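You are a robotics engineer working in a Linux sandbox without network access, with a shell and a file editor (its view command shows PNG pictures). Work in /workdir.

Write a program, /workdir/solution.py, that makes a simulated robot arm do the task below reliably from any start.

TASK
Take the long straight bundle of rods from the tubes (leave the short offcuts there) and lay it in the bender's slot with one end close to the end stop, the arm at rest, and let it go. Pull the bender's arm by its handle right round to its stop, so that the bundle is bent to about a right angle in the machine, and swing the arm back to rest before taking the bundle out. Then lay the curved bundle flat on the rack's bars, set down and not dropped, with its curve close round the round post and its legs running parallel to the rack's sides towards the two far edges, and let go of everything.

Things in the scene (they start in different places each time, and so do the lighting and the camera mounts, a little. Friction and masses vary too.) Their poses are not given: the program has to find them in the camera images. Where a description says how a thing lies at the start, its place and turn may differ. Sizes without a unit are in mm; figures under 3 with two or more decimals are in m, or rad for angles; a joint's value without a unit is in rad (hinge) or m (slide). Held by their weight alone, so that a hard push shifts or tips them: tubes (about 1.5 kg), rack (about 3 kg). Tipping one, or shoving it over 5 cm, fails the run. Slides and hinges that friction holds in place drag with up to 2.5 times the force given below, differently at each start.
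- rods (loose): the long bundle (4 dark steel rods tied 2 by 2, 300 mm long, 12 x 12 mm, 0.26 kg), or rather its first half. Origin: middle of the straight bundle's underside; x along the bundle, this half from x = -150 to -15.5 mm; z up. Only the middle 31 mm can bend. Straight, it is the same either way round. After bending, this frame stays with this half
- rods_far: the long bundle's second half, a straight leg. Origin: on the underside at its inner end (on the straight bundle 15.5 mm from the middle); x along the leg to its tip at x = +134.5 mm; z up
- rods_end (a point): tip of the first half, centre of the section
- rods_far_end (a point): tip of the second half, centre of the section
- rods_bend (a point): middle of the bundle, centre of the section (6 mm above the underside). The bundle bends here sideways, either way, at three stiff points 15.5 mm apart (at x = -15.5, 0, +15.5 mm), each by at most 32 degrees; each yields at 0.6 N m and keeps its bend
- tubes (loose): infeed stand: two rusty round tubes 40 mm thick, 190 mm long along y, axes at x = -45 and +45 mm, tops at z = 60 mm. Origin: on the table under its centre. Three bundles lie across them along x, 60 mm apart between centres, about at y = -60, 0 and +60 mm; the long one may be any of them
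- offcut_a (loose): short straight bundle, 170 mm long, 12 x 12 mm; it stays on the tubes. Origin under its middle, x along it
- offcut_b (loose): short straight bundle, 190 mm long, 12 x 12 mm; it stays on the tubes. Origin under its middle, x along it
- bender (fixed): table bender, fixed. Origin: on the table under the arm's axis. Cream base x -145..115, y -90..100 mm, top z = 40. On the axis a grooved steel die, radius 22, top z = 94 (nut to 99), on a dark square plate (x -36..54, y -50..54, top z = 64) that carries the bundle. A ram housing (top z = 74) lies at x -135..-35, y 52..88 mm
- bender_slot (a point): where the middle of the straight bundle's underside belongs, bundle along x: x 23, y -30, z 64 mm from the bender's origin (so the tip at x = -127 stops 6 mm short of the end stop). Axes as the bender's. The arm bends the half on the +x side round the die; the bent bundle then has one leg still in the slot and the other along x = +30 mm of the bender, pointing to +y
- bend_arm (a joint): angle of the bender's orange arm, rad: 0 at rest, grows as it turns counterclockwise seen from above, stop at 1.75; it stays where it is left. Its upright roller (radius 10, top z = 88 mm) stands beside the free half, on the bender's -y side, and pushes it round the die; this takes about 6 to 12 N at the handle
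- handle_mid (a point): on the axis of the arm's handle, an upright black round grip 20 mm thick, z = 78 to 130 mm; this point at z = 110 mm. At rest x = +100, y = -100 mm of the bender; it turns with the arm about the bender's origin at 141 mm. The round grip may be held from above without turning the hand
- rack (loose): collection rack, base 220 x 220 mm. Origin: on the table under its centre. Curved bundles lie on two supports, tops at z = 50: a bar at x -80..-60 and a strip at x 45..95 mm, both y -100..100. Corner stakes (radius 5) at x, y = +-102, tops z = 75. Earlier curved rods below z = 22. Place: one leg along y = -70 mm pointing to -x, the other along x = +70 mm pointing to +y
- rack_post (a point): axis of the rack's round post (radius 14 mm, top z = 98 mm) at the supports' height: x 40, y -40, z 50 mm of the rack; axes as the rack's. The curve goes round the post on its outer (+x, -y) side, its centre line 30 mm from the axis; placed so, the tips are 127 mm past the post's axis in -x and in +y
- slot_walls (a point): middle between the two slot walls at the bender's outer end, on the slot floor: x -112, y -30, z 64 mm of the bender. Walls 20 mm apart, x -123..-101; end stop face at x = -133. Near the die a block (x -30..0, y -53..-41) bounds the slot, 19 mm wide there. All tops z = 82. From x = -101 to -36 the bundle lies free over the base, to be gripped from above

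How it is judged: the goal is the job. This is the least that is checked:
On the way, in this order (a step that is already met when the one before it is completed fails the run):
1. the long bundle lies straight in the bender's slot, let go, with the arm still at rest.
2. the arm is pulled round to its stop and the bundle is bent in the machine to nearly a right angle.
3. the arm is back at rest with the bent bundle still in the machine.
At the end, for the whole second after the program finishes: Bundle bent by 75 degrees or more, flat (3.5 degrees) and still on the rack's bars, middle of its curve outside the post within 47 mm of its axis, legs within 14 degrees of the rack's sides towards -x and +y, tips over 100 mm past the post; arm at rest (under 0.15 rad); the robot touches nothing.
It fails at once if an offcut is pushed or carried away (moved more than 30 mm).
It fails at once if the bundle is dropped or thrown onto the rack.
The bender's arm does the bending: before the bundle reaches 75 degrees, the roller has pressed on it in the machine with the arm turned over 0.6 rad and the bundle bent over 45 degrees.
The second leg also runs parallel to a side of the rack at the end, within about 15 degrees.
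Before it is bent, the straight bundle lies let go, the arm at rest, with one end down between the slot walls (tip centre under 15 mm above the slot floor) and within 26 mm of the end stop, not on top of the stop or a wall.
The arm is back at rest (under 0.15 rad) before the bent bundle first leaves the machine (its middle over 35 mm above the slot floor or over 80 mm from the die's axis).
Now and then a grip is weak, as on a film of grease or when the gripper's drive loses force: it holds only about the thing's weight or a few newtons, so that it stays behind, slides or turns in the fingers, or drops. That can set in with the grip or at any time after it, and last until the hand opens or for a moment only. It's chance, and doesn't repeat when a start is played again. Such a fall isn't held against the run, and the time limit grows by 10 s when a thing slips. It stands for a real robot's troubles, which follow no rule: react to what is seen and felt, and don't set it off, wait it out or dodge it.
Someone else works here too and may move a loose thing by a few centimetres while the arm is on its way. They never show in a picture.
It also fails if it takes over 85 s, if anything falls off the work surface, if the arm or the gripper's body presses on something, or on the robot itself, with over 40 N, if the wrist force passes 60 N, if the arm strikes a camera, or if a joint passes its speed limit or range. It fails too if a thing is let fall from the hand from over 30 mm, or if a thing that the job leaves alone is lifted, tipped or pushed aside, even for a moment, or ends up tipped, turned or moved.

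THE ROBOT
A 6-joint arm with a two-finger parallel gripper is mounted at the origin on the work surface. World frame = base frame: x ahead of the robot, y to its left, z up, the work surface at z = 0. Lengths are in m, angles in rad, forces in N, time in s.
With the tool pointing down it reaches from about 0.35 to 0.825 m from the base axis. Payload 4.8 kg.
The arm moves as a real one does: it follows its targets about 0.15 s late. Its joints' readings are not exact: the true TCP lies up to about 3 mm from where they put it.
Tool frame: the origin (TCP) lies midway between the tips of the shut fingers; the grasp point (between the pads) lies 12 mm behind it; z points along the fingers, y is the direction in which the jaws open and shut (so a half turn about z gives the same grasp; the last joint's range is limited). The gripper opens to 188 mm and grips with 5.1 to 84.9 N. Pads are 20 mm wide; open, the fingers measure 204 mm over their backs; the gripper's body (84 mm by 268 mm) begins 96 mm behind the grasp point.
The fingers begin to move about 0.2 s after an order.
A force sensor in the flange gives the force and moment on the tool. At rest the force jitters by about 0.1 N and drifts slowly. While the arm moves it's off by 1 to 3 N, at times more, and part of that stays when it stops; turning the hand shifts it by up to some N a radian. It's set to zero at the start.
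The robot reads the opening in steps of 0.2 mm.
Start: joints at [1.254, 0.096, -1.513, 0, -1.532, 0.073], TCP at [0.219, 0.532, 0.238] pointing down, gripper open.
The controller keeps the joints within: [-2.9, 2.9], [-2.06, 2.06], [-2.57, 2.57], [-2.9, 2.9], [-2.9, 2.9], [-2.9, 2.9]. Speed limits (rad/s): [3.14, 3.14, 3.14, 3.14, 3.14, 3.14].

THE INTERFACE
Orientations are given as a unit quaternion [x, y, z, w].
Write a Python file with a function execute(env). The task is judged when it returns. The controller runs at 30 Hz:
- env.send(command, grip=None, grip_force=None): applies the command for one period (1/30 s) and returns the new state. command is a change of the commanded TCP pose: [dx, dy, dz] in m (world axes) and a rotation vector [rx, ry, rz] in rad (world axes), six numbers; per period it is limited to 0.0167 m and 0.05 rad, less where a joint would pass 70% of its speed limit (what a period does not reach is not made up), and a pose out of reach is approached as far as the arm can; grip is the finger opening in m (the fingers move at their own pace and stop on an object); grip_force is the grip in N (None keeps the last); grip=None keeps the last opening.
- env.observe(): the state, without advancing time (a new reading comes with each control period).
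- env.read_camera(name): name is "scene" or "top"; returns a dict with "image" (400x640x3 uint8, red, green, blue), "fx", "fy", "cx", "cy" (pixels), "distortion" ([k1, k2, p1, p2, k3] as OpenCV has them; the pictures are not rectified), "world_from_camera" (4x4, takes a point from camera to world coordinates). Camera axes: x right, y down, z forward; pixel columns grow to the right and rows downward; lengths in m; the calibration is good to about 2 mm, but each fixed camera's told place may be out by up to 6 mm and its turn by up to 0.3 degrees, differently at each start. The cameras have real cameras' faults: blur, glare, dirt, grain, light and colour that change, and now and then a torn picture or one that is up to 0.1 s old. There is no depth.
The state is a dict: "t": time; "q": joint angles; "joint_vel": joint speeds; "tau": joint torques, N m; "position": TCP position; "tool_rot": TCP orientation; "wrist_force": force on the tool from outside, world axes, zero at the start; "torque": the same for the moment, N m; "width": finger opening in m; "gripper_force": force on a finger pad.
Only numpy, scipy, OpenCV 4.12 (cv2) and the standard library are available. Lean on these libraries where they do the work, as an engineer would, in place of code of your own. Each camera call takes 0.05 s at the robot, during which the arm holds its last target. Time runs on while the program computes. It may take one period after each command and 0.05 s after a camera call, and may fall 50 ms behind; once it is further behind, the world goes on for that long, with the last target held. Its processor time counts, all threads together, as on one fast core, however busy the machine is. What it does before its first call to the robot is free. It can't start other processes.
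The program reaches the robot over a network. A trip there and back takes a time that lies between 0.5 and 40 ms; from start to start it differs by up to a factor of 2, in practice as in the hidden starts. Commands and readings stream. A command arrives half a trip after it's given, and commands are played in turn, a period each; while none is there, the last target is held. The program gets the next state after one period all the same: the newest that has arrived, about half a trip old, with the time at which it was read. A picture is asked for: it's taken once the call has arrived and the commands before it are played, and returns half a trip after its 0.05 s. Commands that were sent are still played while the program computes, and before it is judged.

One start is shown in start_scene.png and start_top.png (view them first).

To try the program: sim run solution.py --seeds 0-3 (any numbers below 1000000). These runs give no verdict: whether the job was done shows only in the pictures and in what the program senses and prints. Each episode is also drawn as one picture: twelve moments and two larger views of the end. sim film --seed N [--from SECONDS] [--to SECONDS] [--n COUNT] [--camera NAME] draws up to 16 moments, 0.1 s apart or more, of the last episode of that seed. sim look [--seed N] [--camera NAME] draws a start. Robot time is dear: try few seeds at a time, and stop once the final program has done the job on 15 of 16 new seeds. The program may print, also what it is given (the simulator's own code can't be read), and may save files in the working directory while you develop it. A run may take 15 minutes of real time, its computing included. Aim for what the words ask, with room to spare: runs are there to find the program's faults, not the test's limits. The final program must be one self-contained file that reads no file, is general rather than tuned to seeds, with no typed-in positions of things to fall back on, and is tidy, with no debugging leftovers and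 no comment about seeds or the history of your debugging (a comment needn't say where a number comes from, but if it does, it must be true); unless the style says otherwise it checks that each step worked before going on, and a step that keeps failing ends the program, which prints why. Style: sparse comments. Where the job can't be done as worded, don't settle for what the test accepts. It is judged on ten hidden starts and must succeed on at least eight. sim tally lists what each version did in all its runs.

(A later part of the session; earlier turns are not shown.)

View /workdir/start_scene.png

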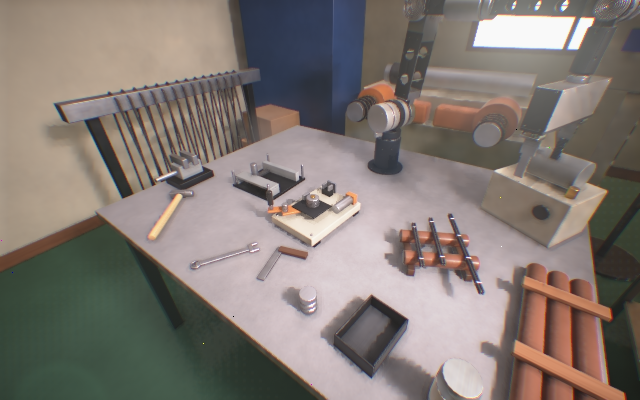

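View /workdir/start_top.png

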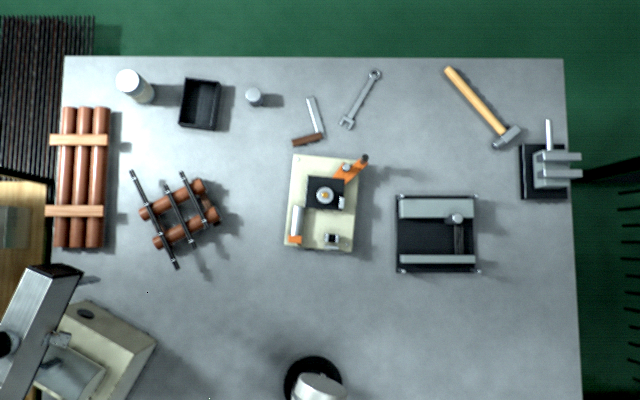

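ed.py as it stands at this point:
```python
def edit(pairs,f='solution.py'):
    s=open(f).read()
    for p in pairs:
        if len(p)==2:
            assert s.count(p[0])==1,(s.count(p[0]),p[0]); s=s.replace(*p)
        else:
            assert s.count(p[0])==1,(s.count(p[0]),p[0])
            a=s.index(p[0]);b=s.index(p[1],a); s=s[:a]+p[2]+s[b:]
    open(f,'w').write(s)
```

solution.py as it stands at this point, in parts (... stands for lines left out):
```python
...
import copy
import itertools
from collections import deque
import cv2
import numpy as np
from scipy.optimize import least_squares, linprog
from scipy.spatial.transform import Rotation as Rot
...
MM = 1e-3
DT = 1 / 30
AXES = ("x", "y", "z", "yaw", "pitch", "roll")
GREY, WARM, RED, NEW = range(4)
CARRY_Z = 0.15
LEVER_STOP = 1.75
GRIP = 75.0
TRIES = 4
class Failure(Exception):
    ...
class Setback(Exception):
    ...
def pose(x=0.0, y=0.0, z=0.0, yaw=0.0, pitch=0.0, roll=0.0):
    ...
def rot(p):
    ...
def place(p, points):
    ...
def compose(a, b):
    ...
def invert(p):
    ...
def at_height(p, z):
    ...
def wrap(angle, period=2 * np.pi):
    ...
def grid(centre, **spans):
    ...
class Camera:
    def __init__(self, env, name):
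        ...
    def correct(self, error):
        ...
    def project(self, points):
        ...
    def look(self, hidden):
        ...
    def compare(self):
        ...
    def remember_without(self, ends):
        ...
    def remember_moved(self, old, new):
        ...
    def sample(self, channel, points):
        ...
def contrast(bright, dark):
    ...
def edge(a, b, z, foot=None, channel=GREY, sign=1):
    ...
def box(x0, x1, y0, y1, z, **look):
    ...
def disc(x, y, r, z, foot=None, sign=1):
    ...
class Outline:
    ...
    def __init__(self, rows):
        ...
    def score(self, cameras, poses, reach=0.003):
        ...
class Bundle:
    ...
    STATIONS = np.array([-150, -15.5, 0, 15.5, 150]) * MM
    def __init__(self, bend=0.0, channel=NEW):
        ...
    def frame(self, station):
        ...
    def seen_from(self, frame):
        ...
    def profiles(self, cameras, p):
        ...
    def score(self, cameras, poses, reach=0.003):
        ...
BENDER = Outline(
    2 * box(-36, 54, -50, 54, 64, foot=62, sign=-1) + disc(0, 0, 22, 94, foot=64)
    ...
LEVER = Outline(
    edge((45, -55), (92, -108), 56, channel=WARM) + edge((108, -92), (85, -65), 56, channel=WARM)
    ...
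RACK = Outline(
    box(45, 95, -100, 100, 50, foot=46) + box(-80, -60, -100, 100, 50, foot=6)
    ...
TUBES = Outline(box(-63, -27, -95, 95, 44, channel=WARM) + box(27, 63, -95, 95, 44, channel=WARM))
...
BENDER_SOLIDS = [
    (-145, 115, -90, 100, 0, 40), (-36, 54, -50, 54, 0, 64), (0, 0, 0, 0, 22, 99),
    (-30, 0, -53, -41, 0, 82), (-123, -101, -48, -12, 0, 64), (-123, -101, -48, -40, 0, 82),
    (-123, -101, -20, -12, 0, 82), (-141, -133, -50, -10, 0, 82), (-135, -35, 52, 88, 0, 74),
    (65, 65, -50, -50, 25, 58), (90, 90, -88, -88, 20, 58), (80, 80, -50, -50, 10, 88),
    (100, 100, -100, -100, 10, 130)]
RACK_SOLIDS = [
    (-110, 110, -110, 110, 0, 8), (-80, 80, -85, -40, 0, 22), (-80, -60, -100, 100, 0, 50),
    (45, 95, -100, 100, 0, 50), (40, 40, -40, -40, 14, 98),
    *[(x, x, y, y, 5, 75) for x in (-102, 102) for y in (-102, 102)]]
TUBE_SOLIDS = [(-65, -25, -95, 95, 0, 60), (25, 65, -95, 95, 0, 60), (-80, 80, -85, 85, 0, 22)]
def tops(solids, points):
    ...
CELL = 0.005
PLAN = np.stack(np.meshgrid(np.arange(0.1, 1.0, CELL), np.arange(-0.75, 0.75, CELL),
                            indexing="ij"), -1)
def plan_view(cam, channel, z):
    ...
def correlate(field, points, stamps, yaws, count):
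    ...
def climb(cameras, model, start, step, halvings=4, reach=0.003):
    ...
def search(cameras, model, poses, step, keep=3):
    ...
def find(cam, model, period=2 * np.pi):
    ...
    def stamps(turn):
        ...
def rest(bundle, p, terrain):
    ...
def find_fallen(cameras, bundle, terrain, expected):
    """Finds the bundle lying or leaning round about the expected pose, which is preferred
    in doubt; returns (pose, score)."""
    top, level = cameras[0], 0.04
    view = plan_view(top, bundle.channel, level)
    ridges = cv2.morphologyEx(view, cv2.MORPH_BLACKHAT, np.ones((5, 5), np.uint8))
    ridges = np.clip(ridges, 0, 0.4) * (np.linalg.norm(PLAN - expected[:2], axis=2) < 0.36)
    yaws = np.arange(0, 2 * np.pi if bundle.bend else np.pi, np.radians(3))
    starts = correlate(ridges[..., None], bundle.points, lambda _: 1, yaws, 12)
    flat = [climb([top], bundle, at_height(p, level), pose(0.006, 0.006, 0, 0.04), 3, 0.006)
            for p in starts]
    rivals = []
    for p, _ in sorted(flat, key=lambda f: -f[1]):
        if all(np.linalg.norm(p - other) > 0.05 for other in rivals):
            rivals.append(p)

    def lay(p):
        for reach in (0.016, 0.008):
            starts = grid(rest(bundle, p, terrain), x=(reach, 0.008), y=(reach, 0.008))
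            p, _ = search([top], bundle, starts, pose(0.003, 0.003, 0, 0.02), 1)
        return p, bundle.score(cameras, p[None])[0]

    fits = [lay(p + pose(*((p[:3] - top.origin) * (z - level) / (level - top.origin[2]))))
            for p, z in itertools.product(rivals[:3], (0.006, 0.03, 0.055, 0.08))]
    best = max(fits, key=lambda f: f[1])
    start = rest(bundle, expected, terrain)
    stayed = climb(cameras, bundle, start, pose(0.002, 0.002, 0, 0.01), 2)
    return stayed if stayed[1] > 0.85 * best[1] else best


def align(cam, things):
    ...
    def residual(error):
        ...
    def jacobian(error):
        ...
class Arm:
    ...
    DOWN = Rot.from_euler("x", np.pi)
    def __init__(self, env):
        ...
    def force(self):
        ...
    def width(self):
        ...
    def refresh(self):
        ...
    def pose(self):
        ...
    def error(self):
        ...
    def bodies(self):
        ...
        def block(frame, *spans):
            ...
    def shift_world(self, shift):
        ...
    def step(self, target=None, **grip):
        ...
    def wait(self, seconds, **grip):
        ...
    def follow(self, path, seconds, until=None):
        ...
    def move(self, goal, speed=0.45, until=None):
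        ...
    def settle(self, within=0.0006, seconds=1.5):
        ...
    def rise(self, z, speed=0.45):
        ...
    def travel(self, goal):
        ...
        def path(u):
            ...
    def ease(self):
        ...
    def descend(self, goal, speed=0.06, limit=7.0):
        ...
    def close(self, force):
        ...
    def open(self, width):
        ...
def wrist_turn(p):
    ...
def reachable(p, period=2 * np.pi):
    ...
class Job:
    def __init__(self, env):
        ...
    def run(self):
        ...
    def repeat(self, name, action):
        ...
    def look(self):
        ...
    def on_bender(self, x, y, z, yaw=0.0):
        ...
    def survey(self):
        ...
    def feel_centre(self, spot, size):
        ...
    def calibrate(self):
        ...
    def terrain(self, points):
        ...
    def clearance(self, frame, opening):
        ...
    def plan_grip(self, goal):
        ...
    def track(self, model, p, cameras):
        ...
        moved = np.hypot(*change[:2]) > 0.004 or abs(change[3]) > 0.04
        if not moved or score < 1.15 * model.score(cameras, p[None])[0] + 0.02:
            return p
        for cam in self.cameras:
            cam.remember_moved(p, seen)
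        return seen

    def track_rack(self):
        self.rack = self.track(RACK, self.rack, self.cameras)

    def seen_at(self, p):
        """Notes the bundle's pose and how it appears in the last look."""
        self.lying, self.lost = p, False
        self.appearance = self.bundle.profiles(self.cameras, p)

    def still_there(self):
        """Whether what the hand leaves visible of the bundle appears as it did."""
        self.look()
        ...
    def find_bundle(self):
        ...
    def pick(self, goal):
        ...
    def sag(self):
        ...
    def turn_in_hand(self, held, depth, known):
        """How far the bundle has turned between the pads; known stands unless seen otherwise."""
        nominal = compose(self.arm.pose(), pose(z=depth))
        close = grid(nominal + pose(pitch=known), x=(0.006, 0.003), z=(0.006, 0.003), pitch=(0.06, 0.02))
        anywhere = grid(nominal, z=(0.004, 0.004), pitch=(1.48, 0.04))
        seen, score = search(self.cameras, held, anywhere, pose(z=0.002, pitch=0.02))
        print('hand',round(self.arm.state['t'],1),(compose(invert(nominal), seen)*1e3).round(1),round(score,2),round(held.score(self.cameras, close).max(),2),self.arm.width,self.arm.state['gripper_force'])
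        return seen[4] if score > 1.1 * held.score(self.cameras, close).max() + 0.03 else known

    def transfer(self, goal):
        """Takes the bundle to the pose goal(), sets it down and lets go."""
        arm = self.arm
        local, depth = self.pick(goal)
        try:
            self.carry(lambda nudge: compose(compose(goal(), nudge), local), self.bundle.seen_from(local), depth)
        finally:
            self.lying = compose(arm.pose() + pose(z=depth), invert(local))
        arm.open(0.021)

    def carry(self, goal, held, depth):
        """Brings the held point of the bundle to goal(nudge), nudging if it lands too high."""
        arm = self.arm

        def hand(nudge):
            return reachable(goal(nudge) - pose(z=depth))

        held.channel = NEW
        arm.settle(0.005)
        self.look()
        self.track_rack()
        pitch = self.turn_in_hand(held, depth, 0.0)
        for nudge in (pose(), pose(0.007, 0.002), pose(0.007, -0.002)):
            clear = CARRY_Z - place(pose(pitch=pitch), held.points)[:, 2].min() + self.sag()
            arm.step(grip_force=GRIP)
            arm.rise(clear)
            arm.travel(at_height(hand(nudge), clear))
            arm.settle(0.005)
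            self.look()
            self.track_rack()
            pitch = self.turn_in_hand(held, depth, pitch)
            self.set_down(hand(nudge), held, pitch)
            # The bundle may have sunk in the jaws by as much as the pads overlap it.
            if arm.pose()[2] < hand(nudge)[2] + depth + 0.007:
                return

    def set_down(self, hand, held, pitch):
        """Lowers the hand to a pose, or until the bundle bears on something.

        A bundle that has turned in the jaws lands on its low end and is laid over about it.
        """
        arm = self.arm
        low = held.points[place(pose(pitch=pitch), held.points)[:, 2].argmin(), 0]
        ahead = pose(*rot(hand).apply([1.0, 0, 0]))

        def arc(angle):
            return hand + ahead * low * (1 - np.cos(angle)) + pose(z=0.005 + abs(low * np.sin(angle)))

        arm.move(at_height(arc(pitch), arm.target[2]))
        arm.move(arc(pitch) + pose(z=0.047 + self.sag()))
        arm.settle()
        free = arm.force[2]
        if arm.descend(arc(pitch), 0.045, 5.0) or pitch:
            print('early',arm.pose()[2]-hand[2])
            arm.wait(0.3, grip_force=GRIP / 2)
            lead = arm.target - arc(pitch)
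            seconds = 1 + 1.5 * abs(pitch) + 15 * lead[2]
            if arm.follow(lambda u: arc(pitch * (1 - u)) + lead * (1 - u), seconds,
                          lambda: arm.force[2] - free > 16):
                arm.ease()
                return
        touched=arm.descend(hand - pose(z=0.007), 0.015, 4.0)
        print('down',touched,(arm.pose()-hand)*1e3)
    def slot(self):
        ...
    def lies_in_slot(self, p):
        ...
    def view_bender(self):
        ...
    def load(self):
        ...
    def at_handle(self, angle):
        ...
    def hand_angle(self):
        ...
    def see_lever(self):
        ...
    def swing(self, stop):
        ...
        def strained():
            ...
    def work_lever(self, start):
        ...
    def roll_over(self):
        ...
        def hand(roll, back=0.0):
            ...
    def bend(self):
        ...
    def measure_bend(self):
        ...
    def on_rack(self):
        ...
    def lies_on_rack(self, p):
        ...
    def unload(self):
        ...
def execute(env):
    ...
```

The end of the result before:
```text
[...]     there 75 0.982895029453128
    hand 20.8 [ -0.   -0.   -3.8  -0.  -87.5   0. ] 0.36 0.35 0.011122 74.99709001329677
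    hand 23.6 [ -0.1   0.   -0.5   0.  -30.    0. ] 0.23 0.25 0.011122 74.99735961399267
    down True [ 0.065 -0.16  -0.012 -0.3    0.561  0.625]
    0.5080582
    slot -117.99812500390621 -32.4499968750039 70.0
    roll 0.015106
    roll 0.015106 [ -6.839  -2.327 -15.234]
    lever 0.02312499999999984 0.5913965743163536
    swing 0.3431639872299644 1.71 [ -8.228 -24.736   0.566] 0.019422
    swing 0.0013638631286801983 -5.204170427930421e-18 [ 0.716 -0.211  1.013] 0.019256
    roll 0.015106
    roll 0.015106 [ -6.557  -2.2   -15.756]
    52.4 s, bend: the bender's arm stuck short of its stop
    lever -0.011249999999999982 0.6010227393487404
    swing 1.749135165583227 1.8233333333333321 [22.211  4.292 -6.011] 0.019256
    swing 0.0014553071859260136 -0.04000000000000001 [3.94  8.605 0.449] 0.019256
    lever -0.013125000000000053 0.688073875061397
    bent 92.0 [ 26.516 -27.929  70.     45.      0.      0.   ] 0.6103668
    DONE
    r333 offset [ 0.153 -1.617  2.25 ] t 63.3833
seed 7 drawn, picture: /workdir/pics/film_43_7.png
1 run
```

```bash
cd /workdir; sim film --seed 8 --from 77.6 --to 77.7 --n 1 --camera top; sim film --seed 8 --from 70.4 --to 71.9 --n 16 --camera top;  python3 -c "
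import cv2,numpy as np
a=cv2.imread('pics/part_3_8.png');b=cv2.imread('pics/part_4_8.png');print(a.shape,b.shape)
A=cv2.resize(a[90:240,100:300],(1200,900),interpolation=cv2.INTER_CUBIC)
B=np.vstack([np.hstack([cv2.resize(b[r*225+50:r*225+110,c*300+60:c*300+140],(300,225),interpolation=cv2.INTER_CUBIC) for c in range(4)]) for r in range(4)])
cv2.imwrite('a.png',np.vstack([A,B]))"
```

View /workdir/a.png

```text
picture: /workdir/pics/part_3_8.png
picture: /workdir/pics/part_4_8.png
(450, 1200, 3) (900, 1200, 3)
```

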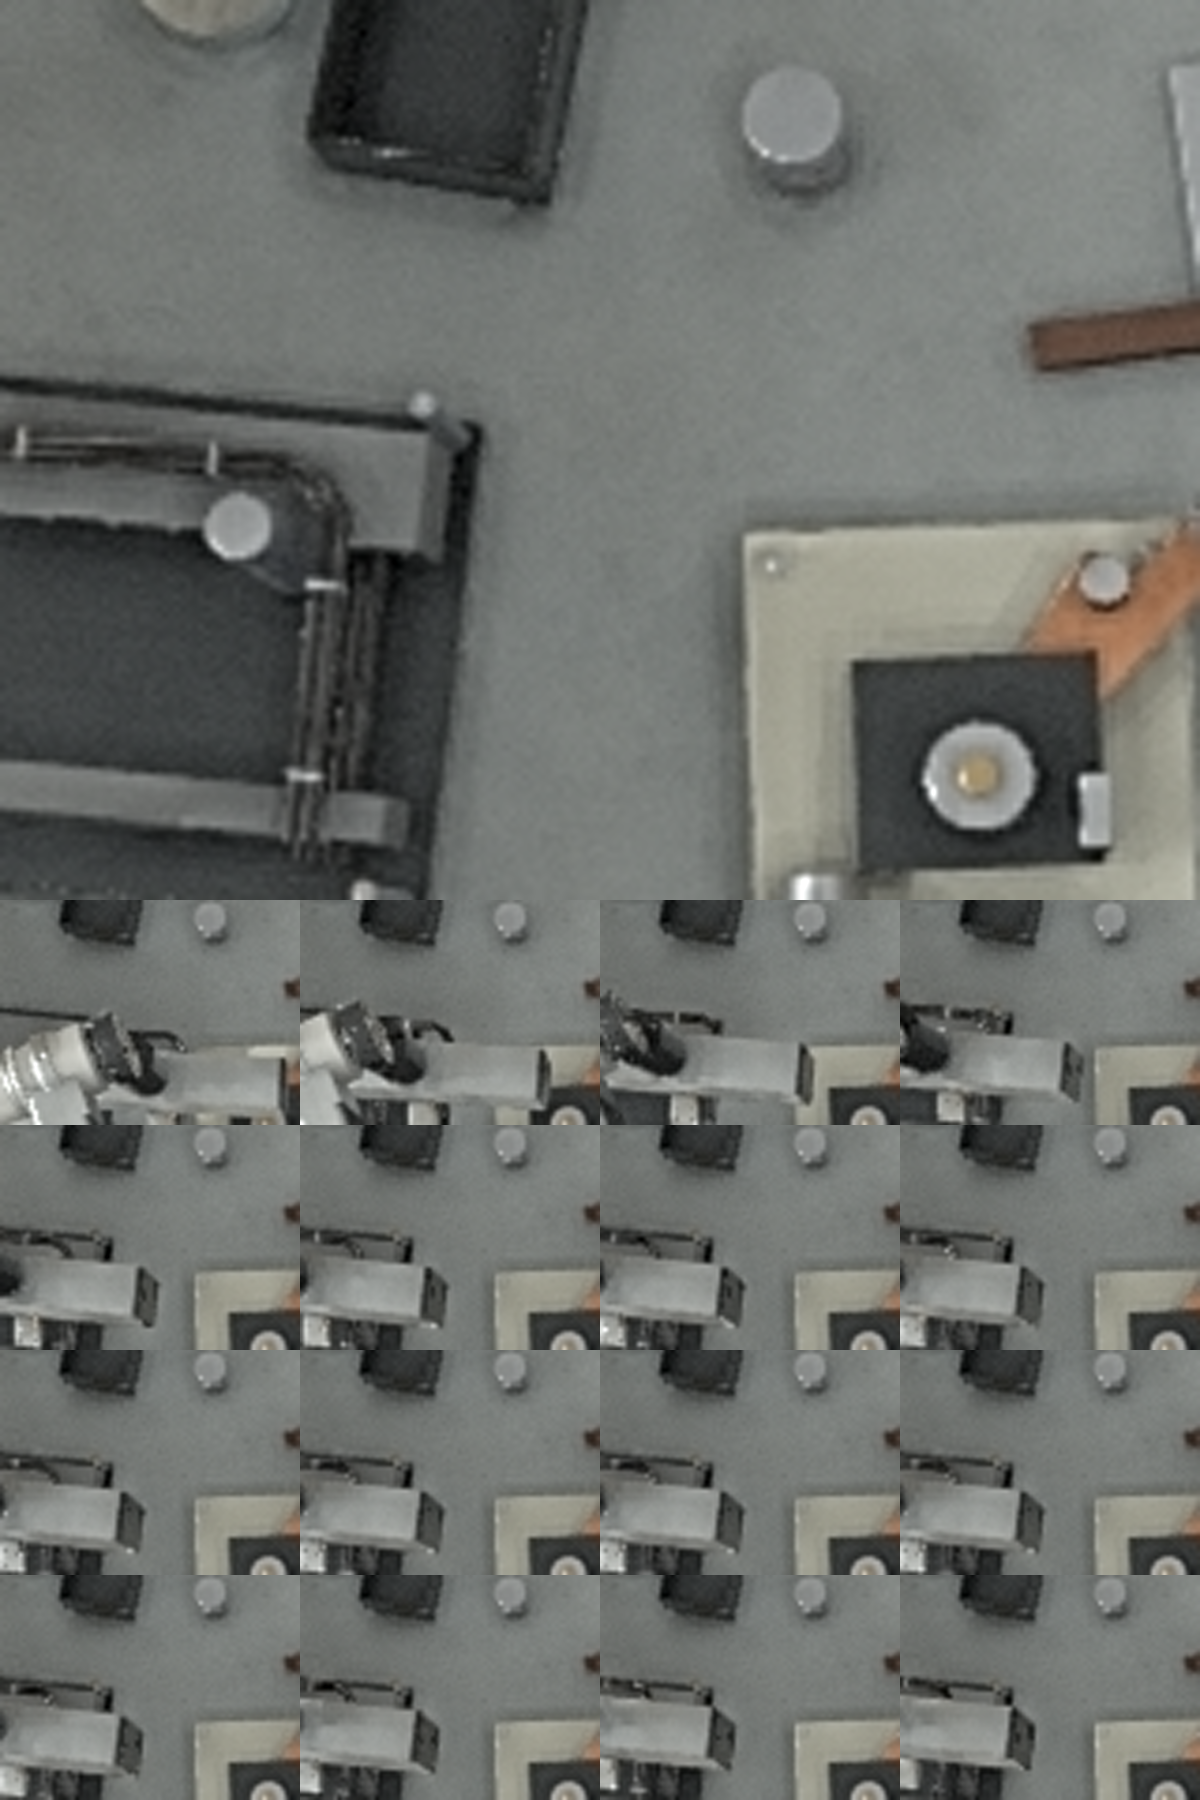

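```bash
cd /workdir; cp solution.py solution_dbg.py; python3 - <<'E'
from ed import edit
edit([
("    start = rest(bundle, expected, terrain)\n","    return stayed if",'''    nearby = grid(rest(bundle, expected, terrain), x=(0.008, 0.004), y=(0.008, 0.004), yaw=(0.04, 0.04))
    stayed = search(cameras, bundle, nearby, pose(0.002, 0.002, 0, 0.01), 1)
'''),
("    def track_rack(self):\n","    def seen_at(",'''    def track_rack(self):
        """Follows the rack in the last look; returns whether it has moved."""
        before, self.rack = self.rack, self.track(RACK, self.rack, self.cameras)
        return self.rack is not before

'''),
("    def transfer(self, goal):","    def slot(",'''    def transfer(self, goal):
        """Takes the bundle to the pose goal(), sets it down and lets go."""
        arm = self.arm
        local, depth = self.pick(goal)
        held = self.bundle.seen_from(local)
        held.channel = NEW
        try:
            pitch = self.turn_in_hand(held, depth, 0.0)
            for nudge in (pose(), pose(0.007, 0.002), pose(0.007, -0.002)):
                def hand():
                    return reachable(compose(compose(goal(), nudge), local) - pose(z=depth))

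                clear = CARRY_Z - place(pose(pitch=pitch), held.points)[:, 2].min() + self.sag()
                arm.step(grip_force=GRIP)
                arm.rise(clear)
                arm.travel(at_height(hand(), clear))
                pitch = self.turn_in_hand(held, depth, pitch)
                self.set_down(hand, held, pitch)
                # The bundle may have sunk in the jaws by as much as the pads overlap it.
                if arm.pose()[2] < hand()[2] + depth + 0.007:
                    break
        finally:
            self.lying = compose(arm.pose() + pose(z=depth), invert(local))
        arm.open(0.021)

    def set_down(self, hand, held, pitch):
        """Lowers the hand to the pose hand(), or until the bundle bears on something.

        A bundle that has turned in the jaws lands on its low end and is laid over about it.
        """
        arm = self.arm
        low = held.points[place(pose(pitch=pitch), held.points)[:, 2].argmin(), 0]

        def arc(angle):
            end = hand()
            aside = rot(end).apply([low * (1 - np.cos(angle)), 0, 0])
            return end + pose(*aside[:2], 0.005 + abs(low * np.sin(angle)))

        for _ in range(TRIES):
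            arm.move(at_height(arc(pitch), arm.target[2]))
            arm.move(arc(pitch) + pose(z=0.055 + self.sag()))
            arm.settle()
            if not self.bundle.bend:
                break
            self.look()
            if not self.track_rack():
                break
        unloaded = arm.force[2]
        if arm.descend(arc(pitch), 0.05, 5.0) or pitch:
            arm.wait(0.3, grip_force=GRIP / 2)
            lead = arm.target - arc(pitch)
            if arm.follow(lambda u: arc(pitch * (1 - u)) + lead * (1 - u),
                          1 + 1.5 * abs(pitch) + 15 * lead[2], lambda: arm.force[2] - unloaded > 16):
                arm.ease()
                return
        arm.descend(hand() - pose(z=0.007), 0.015, 4.0)

'''),
("        nominal = compose(self.arm.pose(), pose(z=depth))\n","        self.arm.settle(0.005)\n        self.look()\n        self.track_rack()\n        nominal = compose(self.arm.pose(), pose(z=depth))\n"),
])
import re
s=open('solution.py').read()
s=re.sub(r"\n +print\((?:'|score\)).*","",s)
open('solution.py','w').write(s)
E
grep -n print solution.py; sed -n '/^# -* the robot/,$p' solution.py
```

```text
611:                print(f"{self.arm.state['t']:.1f} s, {name}: {reason}")
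1024:        print("Done: the bent bundle lies on the rack.")
1026:        print(f"Stopped: {reason}.")
# ---------------------------------------------------------------- the robot

class Arm:
    """Moves the hand in the top camera's world. At zero angles the hand points down and the
    jaws move along y."""

    DOWN = Rot.from_euler("x", np.pi)

    def __init__(self, env):
        self.env = env
        self.state = env.observe()
        self.offset = np.zeros(3)
        self.target = self.sent = self.pose()
        self.trim = np.zeros(6)
        self.recent = deque([self.target], maxlen=8)
        self.unloaded = None
        self.held_widths = None

    @property
    def force(self):
        return np.array(self.state["wrist_force"])

    @property
    def width(self):
        return self.state["width"]

    def refresh(self):
        self.state = self.env.observe()

    def pose(self):
        angles = (Rot.from_quat(self.state["tool_rot"]) * self.DOWN).as_euler("ZYX")
        return np.r_[self.state["position"] + self.offset, angles]

    def error(self):
        error = self.target - self.pose()
        error[3] = wrap(error[3])
        return error

    def bodies(self):
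        """Corner points of the forearm, wrist, gripper and fingers, for masking the pictures."""
        def block(frame, *spans):
            return place(frame, np.array(list(itertools.product(*spans))))

        q, hand, gap = self.state["q"], self.pose(), self.width / 2
        elbow = pose(0.386 * np.sin(q[1]), 0, 0.244 + 0.386 * np.cos(q[1]), 0, q[1] - q[2] - np.pi / 2)
        forearm = block(elbow, (-0.05, 0.58), (-0.03, 0.055), (-0.04, 0.04))
        return [place(pose(yaw=q[0]), forearm),
                block(hand, (-0.04, 0.04), (-0.04, 0.04), (0.2, 0.41)),
                block(hand, (-0.043, 0.043), (-0.135, 0.135), (0.106, 0.205)),
                *[block(hand, (-0.014, 0.014), (s * gap, s * (gap + 0.012)), (0, 0.1)) for s in (1, -1)]]

    def shift_world(self, shift):
        """Adds a shift to all the hand's coordinates without moving it."""
        self.offset += shift
        self.target, self.sent = (p + pose(*shift) for p in (self.target, self.sent))

    def step(self, target=None, **grip):
        """One period. Coordinates whose target has stood still have their error trimmed out,
        unless the hand grips something that holds it: then it yields to vertical force."""
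        if target is not None:
            self.target = np.array(target)
        self.recent.append(self.target)
        if self.unloaded is not None:
            self.trim[2] += 1.5e-5 * (self.force - self.unloaded)[2]
        else:
            error = self.error()
            still = np.ptp(self.recent, axis=0) < 1e-6
            off = np.abs(error) > np.repeat([0.0002, 0.001], 3)
            limit = np.repeat([0.02, 0.05], 3)
            self.trim = np.clip(self.trim + 0.11 * error * (still & off), -limit, limit)
        command = self.target + self.trim
        shift, turn = command[:3] - self.sent[:3], (rot(command) * rot(self.sent).inv()).as_rotvec()
        share = 1 / max(1, np.linalg.norm(shift) / 0.0165, np.linalg.norm(turn) / 0.049)
        self.state = self.env.send(share * np.r_[shift, turn], **grip)
        reached = Rot.from_rotvec(share * turn) * rot(self.sent)
        self.sent = np.r_[self.sent[:3] + share * shift, reached.as_euler("ZYX")]
        if self.held_widths and not self.held_widths[0] < self.width < self.held_widths[1]:
            self.held_widths = None
            raise Setback("the grip was lost")

    def wait(self, seconds, **grip):
        for _ in range(round(seconds / DT)):
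            self.step(**grip)

    def follow(self, path, seconds, until=None):
        """Runs smoothly along path(0..1); returns whether until() ended it early."""
        n = max(1, int(np.ceil(seconds / DT)))
        for i in range(1, n + 1):
            self.step(path((1 - np.cos(np.pi * i / n)) / 2))
            if until and until():
                return True
        return False

    def move(self, goal, speed=0.45, until=None):
        start, delta = self.target, goal - self.target
        length, angle = np.linalg.norm(delta[:3]), np.linalg.norm(delta[3:])
        seconds = max(np.pi / 2 * max(length / speed, angle / 1.35), np.sqrt(max(3.3 * length, angle)))
        return self.follow(lambda u: start + u * delta, seconds, until)

    def settle(self, within=0.0006, seconds=1.5):
        tolerance, good = np.repeat([within, 6 * within], 3), 0
        for _ in range(round(seconds / DT)):
            self.step()
            good = good + 1 if (np.abs(self.error()) < tolerance).all() else 0
            if good == 3:
                break

    def rise(self, z, speed=0.45):
        if self.target[2] < z:
            self.move(np.r_[self.target[:2], z, self.target[3:]], speed)

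    def travel(self, goal):
        """Goes to a pose over the things, swinging round the base on the way."""
        self.rise(CARRY_Z - 0.005)
        start, delta = self.target, goal - self.target
        radii = [np.hypot(*p[:2]) for p in (start, goal)]
        bearings = [np.arctan2(p[1], p[0]) for p in (start, goal)]

        def path(u):
            r, b = np.interp(u, (0, 1), radii), np.interp(u, (0, 1), bearings)
            return np.r_[r * np.cos(b), r * np.sin(b), (start + u * delta)[2:]]

        length = np.linalg.norm(np.diff([path(u)[:3] for u in np.linspace(0, 1, 9)], axis=0), axis=1).sum()
        angle = np.linalg.norm(delta[3:])
        self.follow(path, max(np.pi / 2 * max(length / 0.45, angle / 1.35), np.sqrt(max(3.3 * length, angle))))

    def ease(self):
        """Takes the downward pressure off a contact."""
        self.step(self.target - pose(z=self.error()[2]))

    def descend(self, goal, speed=0.06, limit=7.0):
        """Moves straight towards a pose; returns True, the pressure taken off, on a contact."""
        self.step()
        free = self.force[2]
        start, delta = self.target, goal - self.target
        n = max(1, int(np.ceil(np.linalg.norm(delta[:3]) / speed / DT)))
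        hits = 0
        for i in range(1, n + 6):
            self.step(start + min(i / n, 1) * delta)
            hits = hits + 1 if self.force[2] - free > limit else 0
            if hits == 2:
                self.ease()
                return True
        return False

    def close(self, force):
        """Shuts the jaws until they stop, the hand yielding along them; returns the opening."""
        self.unloaded = self.force
        jaws, before = rot(self.target).apply([0.0, 1, 0]), self.error()[:3]
        widths = deque(maxlen=6)
        self.wait(0.3, grip=0.0, grip_force=force)
        for _ in range(45):
            give = (before - self.error()[:3]) @ jaws
            self.step(self.target + pose(*(0.25 * give * jaws)))
            widths.append(self.width)
            if len(widths) == widths.maxlen and np.ptp(widths) < 0.0005:
                break
        return self.width

    def open(self, width):
        self.held_widths, before = None, self.width
        for _ in range(40):
            self.step(grip=width)
            if self.width > min(width - 0.0015, before + 0.015):
                break
        self.unloaded = None


def wrist_turn(p):
    """Roughly the last joint's angle for a hand pose."""
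    return np.arctan2(p[1], p[0]) - p[3]


def reachable(p, period=2 * np.pi):
    """The same hand pose with its yaw chosen for the least turn of the last joint."""
    turn = wrist_turn(p)
    return p + pose(yaw=turn - wrap(turn, period))


# ---------------------------------------------------------------- the job

class Job:
    def __init__(self, env):
        self.arm = Arm(env)
        self.cameras = [Camera(env, "top"), Camera(env, "scene")]
        self.lost = self.doubted = self.pulled = False

    def run(self):
        self.survey()
        self.repeat("touching the bender", self.calibrate)
        self.repeat("laying the bundle in the slot", self.load)
        self.repeat("bending the bundle", self.bend)
        self.repeat("laying the bundle on the rack", self.unload)

    def repeat(self, name, action):
        for _ in range(TRIES):
            try:
                return action()
            except Setback as reason:
                print(f"{self.arm.state['t']:.1f} s, {name}: {reason}")
        raise Failure(f"{name} failed {TRIES} times")

    def look(self):
        for cam in self.cameras:
            cam.look(self.arm.bodies())
            self.arm.refresh()

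    def on_bender(self, x, y, z, yaw=0.0):
        return compose(self.bender, pose(x * MM, y * MM, z * MM, yaw))

    def survey(self):
        top, scene = self.cameras
        for _ in range(TRIES):
            self.look()
            fits = [find(top, BENDER), find(top, RACK), find(top, TUBES, np.pi)]
            self.bender, self.rack, self.tubes = (p for p, _ in fits)
            self.bundle = Bundle(channel=RED)
            lanes = grid(at_height(self.tubes, 0.066), x=(0.03, 0.015), y=(0.084, 0.006), yaw=(0.12, 0.04))
            fits.append(search([top], self.bundle, lanes, pose(0.006, 0.002, 0, 0.02)))
            if min(score for _, score in fits) > 0.15:
                break
        else:
            raise Failure("the bender, the rack, the tubes and the bundle were not all seen")
        lying = fits[-1][0]
        align(scene, [(BENDER, self.bender), (RACK, self.rack), (self.bundle, lying)])
        self.seen_at(lying)
        for cam in self.cameras:
            cam.remember_without(place(self.lying, self.bundle.nodes[[0, -1]]))
        lane = place(invert(self.tubes), self.lying[:3])[1] / MM
        self.tube_solids = TUBE_SOLIDS + [(-110, 110, y - 10, y + 10, 0, 72)
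                                          for y in (-60, 0, 60) if abs(y - lane) > 30]

    def feel_centre(self, spot, size):
        """Closes the jaws on a part of the bender; returns how far along them it lies from the spot."""
        arm = self.arm
        arm.settle(0.0015)
        if abs(arm.close(15.0) - size) > 0.006:
            arm.open(0.09)
            raise Setback("the jaws did not close on the part")
        arm.wait(0.15)
        jaws = rot(spot).apply([0.0, 1, 0])
        return jaws * ((arm.pose() - spot)[:3] @ jaws)

    def calibrate(self):
        """Ties the robot to the cameras by gripping the die and the slot walls and touching the base."""
        arm = self.arm
        arm.step(grip=0.09)
        arm.rise(arm.target[2] + 0.03)
        die = reachable(self.on_bender(0, 0, 88), np.pi)
        across = die + pose(yaw=np.copysign(np.pi / 2, arm.target[3] - die[3]))
        arm.travel(at_height(across, 0.2))
        arm.move(at_height(across, 0.112))
        arm.settle(0.003)
        if arm.descend(across):
            raise Setback("a finger met the die")
        for spot in (across, die):
            arm.move(spot)
            arm.shift_world(-self.feel_centre(spot, 0.044))
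            arm.open(0.076)
        walls = reachable(self.on_bender(-107, -30, 72), np.pi)
        arm.move(at_height(die, 0.115))
        arm.move(at_height(walls, 0.1))
        if arm.descend(walls, 0.08):
            raise Setback("a finger met the slot walls")
        miss = self.feel_centre(walls, 0.036)
        self.bender[3] -= rot(self.bender).inv().apply(miss)[1] / 0.107
        arm.open(0.06)
        arm.move(at_height(arm.target, 0.048))
        arm.settle(0.002)
        if not arm.descend(at_height(arm.target, 0.03), 0.014, 3.0):
            raise Setback("the bender's base was not felt")
        arm.shift_world([0, 0, 0.04 - arm.pose()[2]])

    def terrain(self, points):
        things = (self.bender, BENDER_SOLIDS), (self.rack, RACK_SOLIDS), (self.tubes, self.tube_solids)
        return np.max([tops(solids, place(invert(p), points)) for p, solids in things], 0)

    def clearance(self, frame, opening):
        """Height of what stands under the fingers of a hand at this frame."""
        x, y = np.meshgrid(np.linspace(-0.012, 0.012, 7), np.linspace(0.006, opening / 2 + 0.009, 6))
        side = np.c_[x.ravel(), y.ravel(), np.zeros(x.size)]
        return self.terrain(place(frame, np.vstack([side, -side]))).max()

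    def plan_grip(self, goal):
        """Chooses where to hold the bundle: (its frame there, fingertip depth, jaw opening)."""
        best, centre = None, self.bundle.points.mean(0)
        for station in np.r_[np.arange(-135, -29, 5), np.arange(10, 136, 5)] * MM:
            if self.bundle.bend and 0 < station < 0.03:
                continue
            local = self.bundle.frame(station)
            here, there = compose(self.lying, local), compose(goal, local)
            room = there[2] - self.clearance(there, 0.02)
            for opening in (0.044, 0.028):
                depth = min(0.012, min(room, here[2] - self.clearance(here, opening)) - 0.002)
                cost = (np.linalg.norm(local[:3] - centre) - depth * (6 if self.bundle.bend else 2)
                        - 0.5 * opening + (depth < 0.0025) * (1 - 20 * depth)
                        + 5 * max(0, abs(np.hypot(*here[:2]) - 0.58) - 0.22))
                if best is None or cost < best[0]:
                    best = cost, local, max(depth, 0.002), opening
        local = best[1]
        flips = [local, local + pose(yaw=np.pi)]
        local = min(flips, key=lambda f: max(abs(wrap(wrist_turn(compose(p, f)))) for p in (self.lying, goal)))
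        return local, best[2], best[3]

    def track(self, model, p, cameras):
        """The pose of a loose stand in the last look, kept if it has not moved."""
        starts = grid(p, x=(0.056, 0.008), y=(0.056, 0.008), yaw=(0.24, 0.08))
        seen, score = search(cameras, model, starts, pose(0.003, 0.003, 0, 0.025))
        change = compose(invert(p), seen)
        moved = np.hypot(*change[:2]) > 0.004 or abs(change[3]) > 0.04
        if not moved or score < 1.15 * model.score(cameras, p[None])[0] + 0.02:
            return p
        for cam in self.cameras:
            cam.remember_moved(p, seen)
        return seen

    def track_rack(self):
        """Follows the rack in the last look; returns whether it has moved."""
        before, self.rack = self.rack, self.track(RACK, self.rack, self.cameras)
        return self.rack is not before

    def seen_at(self, p):
        """Notes the bundle's pose and how it appears in the last look."""
        self.lying, self.lost = p, False
        self.appearance = self.bundle.profiles(self.cameras, p)

    def still_there(self):
        """Whether what the hand leaves visible of the bundle appears as it did."""
        self.look()
        pair = np.array([self.appearance, self.bundle.profiles(self.cameras, self.lying)])
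        pair = pair[:, np.isfinite(pair).all((0, 2))]
        return pair.shape[1] < 10 or np.corrcoef(pair.reshape(2, -1))[0, 1] > 0.7

    def find_bundle(self):
        """Looks for the bundle round about its last known pose, with the arm out of the way."""
        arm = self.arm
        arm.open(max(arm.width, 0.021))
        arm.rise(CARRY_Z)
        side = np.copysign(1, arm.target[1])
        arm.travel(reachable(pose(0.17, 0.39 * side, 0.3, arm.target[3]), np.pi))
        arm.wait(0.2)
        self.look()
        self.track_rack()
        self.tubes = self.track(TUBES, self.tubes, self.cameras[:1])
        self.bundle = Bundle(self.bundle.bend)
        seen, score = find_fallen(self.cameras, self.bundle, self.terrain, self.lying)
        if score < 0.15:
            raise Setback("the bundle was not seen")
        self.seen_at(seen)

    def pick(self, goal):
        """Grips and lifts the bundle; returns its frame at the grip and the fingertips' depth."""
        arm = self.arm
        if self.lost:
            self.find_bundle()
        if not self.bundle.bend and np.cos(self.lying[3] - goal()[3]) < 0:
            self.seen_at(compose(self.lying, pose(yaw=np.pi)))
        local, depth, opening = self.plan_grip(goal())
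        hand = reachable(compose(self.lying, local + pose(z=-depth)))
        above = np.r_[place(hand, [0, 0, 0.04]), hand[3:]]
        arm.step(grip=opening)
        arm.travel(at_height(above, max(CARRY_Z, above[2])))
        arm.move(above)
        arm.settle(0.002)
        self.lost = True
        # A doubt has just been settled by a clear look, so it is not raised twice running.
        self.doubted = not self.doubted and not self.still_there()
        if self.doubted:
            raise Setback("the bundle is no longer where it was seen")
        if arm.descend(hand):
            raise Setback("a finger met something beside the bundle")
        arm.settle(0.001, 0.3)
        if not 0.009 < arm.close(GRIP) < 0.019:
            raise Setback("the jaws missed the bundle")
        arm.held_widths, arm.unloaded = (0.006, 0.025), None
        gripped = arm.target
        lifted = gripped + pose(z=CARRY_Z - gripped[2])
        if arm.move(lifted, 0.2, lambda: arm.state["gripper_force"] < GRIP / 2):
            arm.move(gripped + pose(z=0.003), 0.15)
            arm.descend(gripped, 0.02)
            raise Setback("the grip went weak")
        arm.move(at_height(arm.target, CARRY_Z))
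        return local, depth

    def sag(self):
        """How far the free leg droops if the bent bundle has rolled and wedged the jaws apart."""
        return np.clip(30 * (self.arm.width - 0.0118), 0, 0.1) if self.bundle.bend else 0.0

    def turn_in_hand(self, held, depth, known):
        """How far the bundle has turned between the pads; known stands unless seen otherwise."""
        self.arm.settle(0.005)
        self.look()
        self.track_rack()
        nominal = compose(self.arm.pose(), pose(z=depth))
        close = grid(nominal + pose(pitch=known), x=(0.006, 0.003), z=(0.006, 0.003), pitch=(0.06, 0.02))
        anywhere = grid(nominal, z=(0.004, 0.004), pitch=(1.48, 0.04))
        seen, score = search(self.cameras, held, anywhere, pose(z=0.002, pitch=0.02))
        return seen[4] if score > 1.1 * held.score(self.cameras, close).max() + 0.03 else known

    def transfer(self, goal):
        """Takes the bundle to the pose goal(), sets it down and lets go."""
        arm = self.arm
        local, depth = self.pick(goal)
        held = self.bundle.seen_from(local)
        held.channel = NEW
        try:
            pitch = self.turn_in_hand(held, depth, 0.0)
            for nudge in (pose(), pose(0.007, 0.002), pose(0.007, -0.002)):
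                def hand():
                    return reachable(compose(compose(goal(), nudge), local) - pose(z=depth))

                clear = CARRY_Z - place(pose(pitch=pitch), held.points)[:, 2].min() + self.sag()
                arm.step(grip_force=GRIP)
                arm.rise(clear)
                arm.travel(at_height(hand(), clear))
                pitch = self.turn_in_hand(held, depth, pitch)
                self.set_down(hand, held, pitch)
                # The bundle may have sunk in the jaws by as much as the pads overlap it.
                if arm.pose()[2] < hand()[2] + depth + 0.007:
                    break
        finally:
            self.lying = compose(arm.pose() + pose(z=depth), invert(local))
        arm.open(0.021)

    def set_down(self, hand, held, pitch):
        """Lowers the hand to the pose hand(), or until the bundle bears on something.

        A bundle that has turned in the jaws lands on its low end and is laid over about it.
        """
        arm = self.arm
        low = held.points[place(pose(pitch=pitch), held.points)[:, 2].argmin(), 0]

        def arc(angle):
            end = hand()
            aside = rot(end).apply([low * (1 - np.cos(angle)), 0, 0])
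            return end + pose(*aside[:2], 0.005 + abs(low * np.sin(angle)))

        for _ in range(TRIES):
            arm.move(at_height(arc(pitch), arm.target[2]))
            arm.move(arc(pitch) + pose(z=0.055 + self.sag()))
            arm.settle()
            if not self.bundle.bend:
                break
            self.look()
            if not self.track_rack():
                break
        unloaded = arm.force[2]
        if arm.descend(arc(pitch), 0.05, 5.0) or pitch:
            arm.wait(0.3, grip_force=GRIP / 2)
            lead = arm.target - arc(pitch)
            if arm.follow(lambda u: arc(pitch * (1 - u)) + lead * (1 - u),
                          1 + 1.5 * abs(pitch) + 15 * lead[2], lambda: arm.force[2] - unloaded > 16):
                arm.ease()
                return
        arm.descend(hand() - pose(z=0.007), 0.015, 4.0)

    def slot(self):
        return self.on_bender(26, -30.7, 70)

    def lies_in_slot(self, p):
        tips = place(compose(invert(self.bender), p), self.bundle.nodes[[0, -1]]) / MM
        x, y, z = tips[tips[:, 0].argmin()]
        return -139 < x < -113 and abs(y + 30) < 7 and z < 77

    def view_bender(self):
        """Looks with the arm swung aside, so that the top camera sees the whole bender."""
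        self.arm.travel(pose(*self.on_bender(50, -220, 0)[:2], CARRY_Z, self.at_handle(0.0)[3]))
        self.arm.wait(0.2)
        self.look()

    def load(self):
        self.transfer(self.slot)
        self.view_bender()
        self.bundle = Bundle()
        starts = grid(self.slot(), x=(0.04, 0.008), y=(0.024, 0.004), yaw=(0.18, 0.06))
        seen, score = search(self.cameras, self.bundle, starts, pose(0.004, 0.002, 0, 0.02))
        if score < 0.28 or not self.lies_in_slot(seen):
            self.find_bundle()
            if not self.lies_in_slot(self.lying):
                raise Setback("the bundle does not lie right in the slot")

    def at_handle(self, angle):
        """The hand on the handle, its jaws along the pull."""
        bearing = angle - np.pi / 4
        halfway = self.on_bender(141, 0, 0, 0.09)
        hand = self.on_bender(141.4 * np.cos(bearing), 141.4 * np.sin(bearing), 98)
        hand[3] = reachable(halfway, np.pi)[3] + bearing - 0.09
        return hand

    def hand_angle(self):
        x, y, _ = place(invert(self.bender), self.arm.pose()[:3])
        return np.arctan2(y, x) + np.pi / 4

    def see_lever(self):
        turns = compose(self.bender, np.array([pose(yaw=a) for a in np.arange(0, 1.76, 0.025)]))
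        seen, score = search(self.cameras[:1], LEVER, turns, pose(yaw=0.015), 1)
        angle = wrap(seen[3] - self.bender[3])
        return min(angle, LEVER_STOP) if angle > 0.06 else 0.0

    def swing(self, stop):
        """Pulls the handle round until it is felt to stand; returns whether that is at the stop."""
        arm = self.arm
        start = self.hand_angle()
        sense = np.sign(stop - start)
        angle = stop - sense * min(0.04, abs(stop - start))

        def strained():
            pull = rot(self.on_bender(0, 0, 0, self.hand_angle() - np.pi / 4)).apply([0, sense, 0])
            return (arm.unloaded - arm.force) @ pull > 25

        jammed = arm.follow(lambda u: self.at_handle(start + u * (angle - start)),
                            0.5 + 1.3 * abs(stop - start), strained)
        seen = deque(maxlen=6)
        while not jammed and sense * (angle - stop) < 0.16:
            angle += sense * 0.2 * DT
            arm.step(self.at_handle(angle))
            seen.append(self.hand_angle())
            stalled = len(seen) == seen.maxlen and np.ptp(seen) < 0.008
            jammed = strained() or (stalled and sense * (seen[-1] - stop) > -0.025)
        return sense * (self.hand_angle() - stop) > -0.04

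    def work_lever(self, start):
        """Grips the handle, pulls it to its stop unless that is done, and takes it back."""
        arm = self.arm
        hand = self.at_handle(start)
        arm.step(grip=0.05)
        arm.travel(at_height(hand, CARRY_Z))
        arm.settle(0.003)
        try:
            if arm.descend(hand, 0.09):
                raise Setback("a finger met the handle")
            if not 0.016 < arm.close(60.0) < 0.024:
                raise Setback("the jaws missed the handle")
            arm.held_widths = (0.012, 0.032)
            self.pulled = self.pulled or self.swing(LEVER_STOP)
            if not self.swing(0.0):
                raise Setback("the bender's arm stuck on its way back")
        finally:
            arm.held_widths = None
            arm.move(at_height(self.at_handle(self.hand_angle()), arm.target[2]))
            arm.open(0.05)

    def roll_over(self):
        """Turns the straight bundle a quarter turn about its length, by its overhanging end."""
        arm = self.arm
        end = reachable(compose(self.slot(), pose(0.135, 0, 0.001)), np.pi)

        def hand(roll, back=0.0):
            up = rot(end + pose(roll=roll)).apply([0, 0, 1.0])
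            return end + pose(*(back - 0.012) * up, roll=roll)

        arm.step(grip=0.05)
        arm.travel(at_height(end, CARRY_Z))
        arm.move(hand(-0.6, 0.06))
        arm.settle(0.002)
        if arm.descend(hand(-0.6)):
            arm.move(hand(-0.6, 0.06))
            raise Setback("a finger met something beside the bundle")
        arm.close(20.0)
        arm.follow(lambda u: hand(1.2 * u - 0.6), 1.8)
        arm.wait(0.2)
        arm.open(0.04)
        arm.move(hand(0.6, 0.07))

    def bend(self):
        try:
            self.work_lever(self.see_lever())
            if not self.pulled:
                # The bundle bends only sideways, and after a fall it may lie on its side.
                self.roll_over()
                raise Setback("the bender's arm stuck short of its stop")
        finally:
            self.view_bender()
        if self.see_lever():
            raise Setback("the bender's arm is not back at rest")
        self.measure_bend()
        if self.bundle.bend < np.radians(82):
            self.pulled = False
            raise Setback("the bundle is not bent far enough")

    def measure_bend(self):
        top = self.cameras[:1]
        starts = grid(self.slot(), x=(0.012, 0.004), y=(0.003, 0.003), yaw=(0.06, 0.03))
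        shapes = [Bundle(b) for b in np.radians(np.r_[0:72:6, 72:97:2])]
        shapes.sort(key=lambda shape: -shape.score(top, starts).max())
        fits = [(*search(top, shape, starts, pose(0.002, 0.002, 0, 0.015), 1), shape) for shape in shapes[:3]]
        lying, score, self.bundle = max(fits, key=lambda f: f[1])
        self.seen_at(lying)

    def on_rack(self):
        """The bundle's pose with its curve round the post and both legs equally near parallel."""
        yaw = (np.pi / 2 - self.bundle.bend) / 2
        curve = pose(0.04 + 0.022, -0.04 - 0.022, 0.056, yaw)
        return compose(self.rack, compose(curve, pose(*-self.bundle.nodes[2])))

    def lies_on_rack(self, p):
        on_rack = compose(invert(self.rack), p)
        tip, _, curve, _, far_tip = place(on_rack, self.bundle.nodes)[:, :2] / MM - (40, -40)
        legs = wrap(on_rack[3] + np.array([0, self.bundle.bend - np.pi / 2]))
        return (curve[0] > 0 > curve[1] and np.hypot(*curve) < 43 and min(-tip[0], far_tip[1]) > 108
                and np.abs(legs).max() < 0.17 and np.abs(p[4:]).max() < 0.04)

    def unload(self):
        self.transfer(self.on_rack)
        self.find_bundle()
        if not self.lies_on_rack(self.lying):
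            raise Setback("the bundle does not lie right on the rack")


def execute(env):
    try:
        Job(env).run()
        print("Done: the bent bundle lies on the rack.")
    except Failure as reason:
        print(f"Stopped: {reason}.")
```

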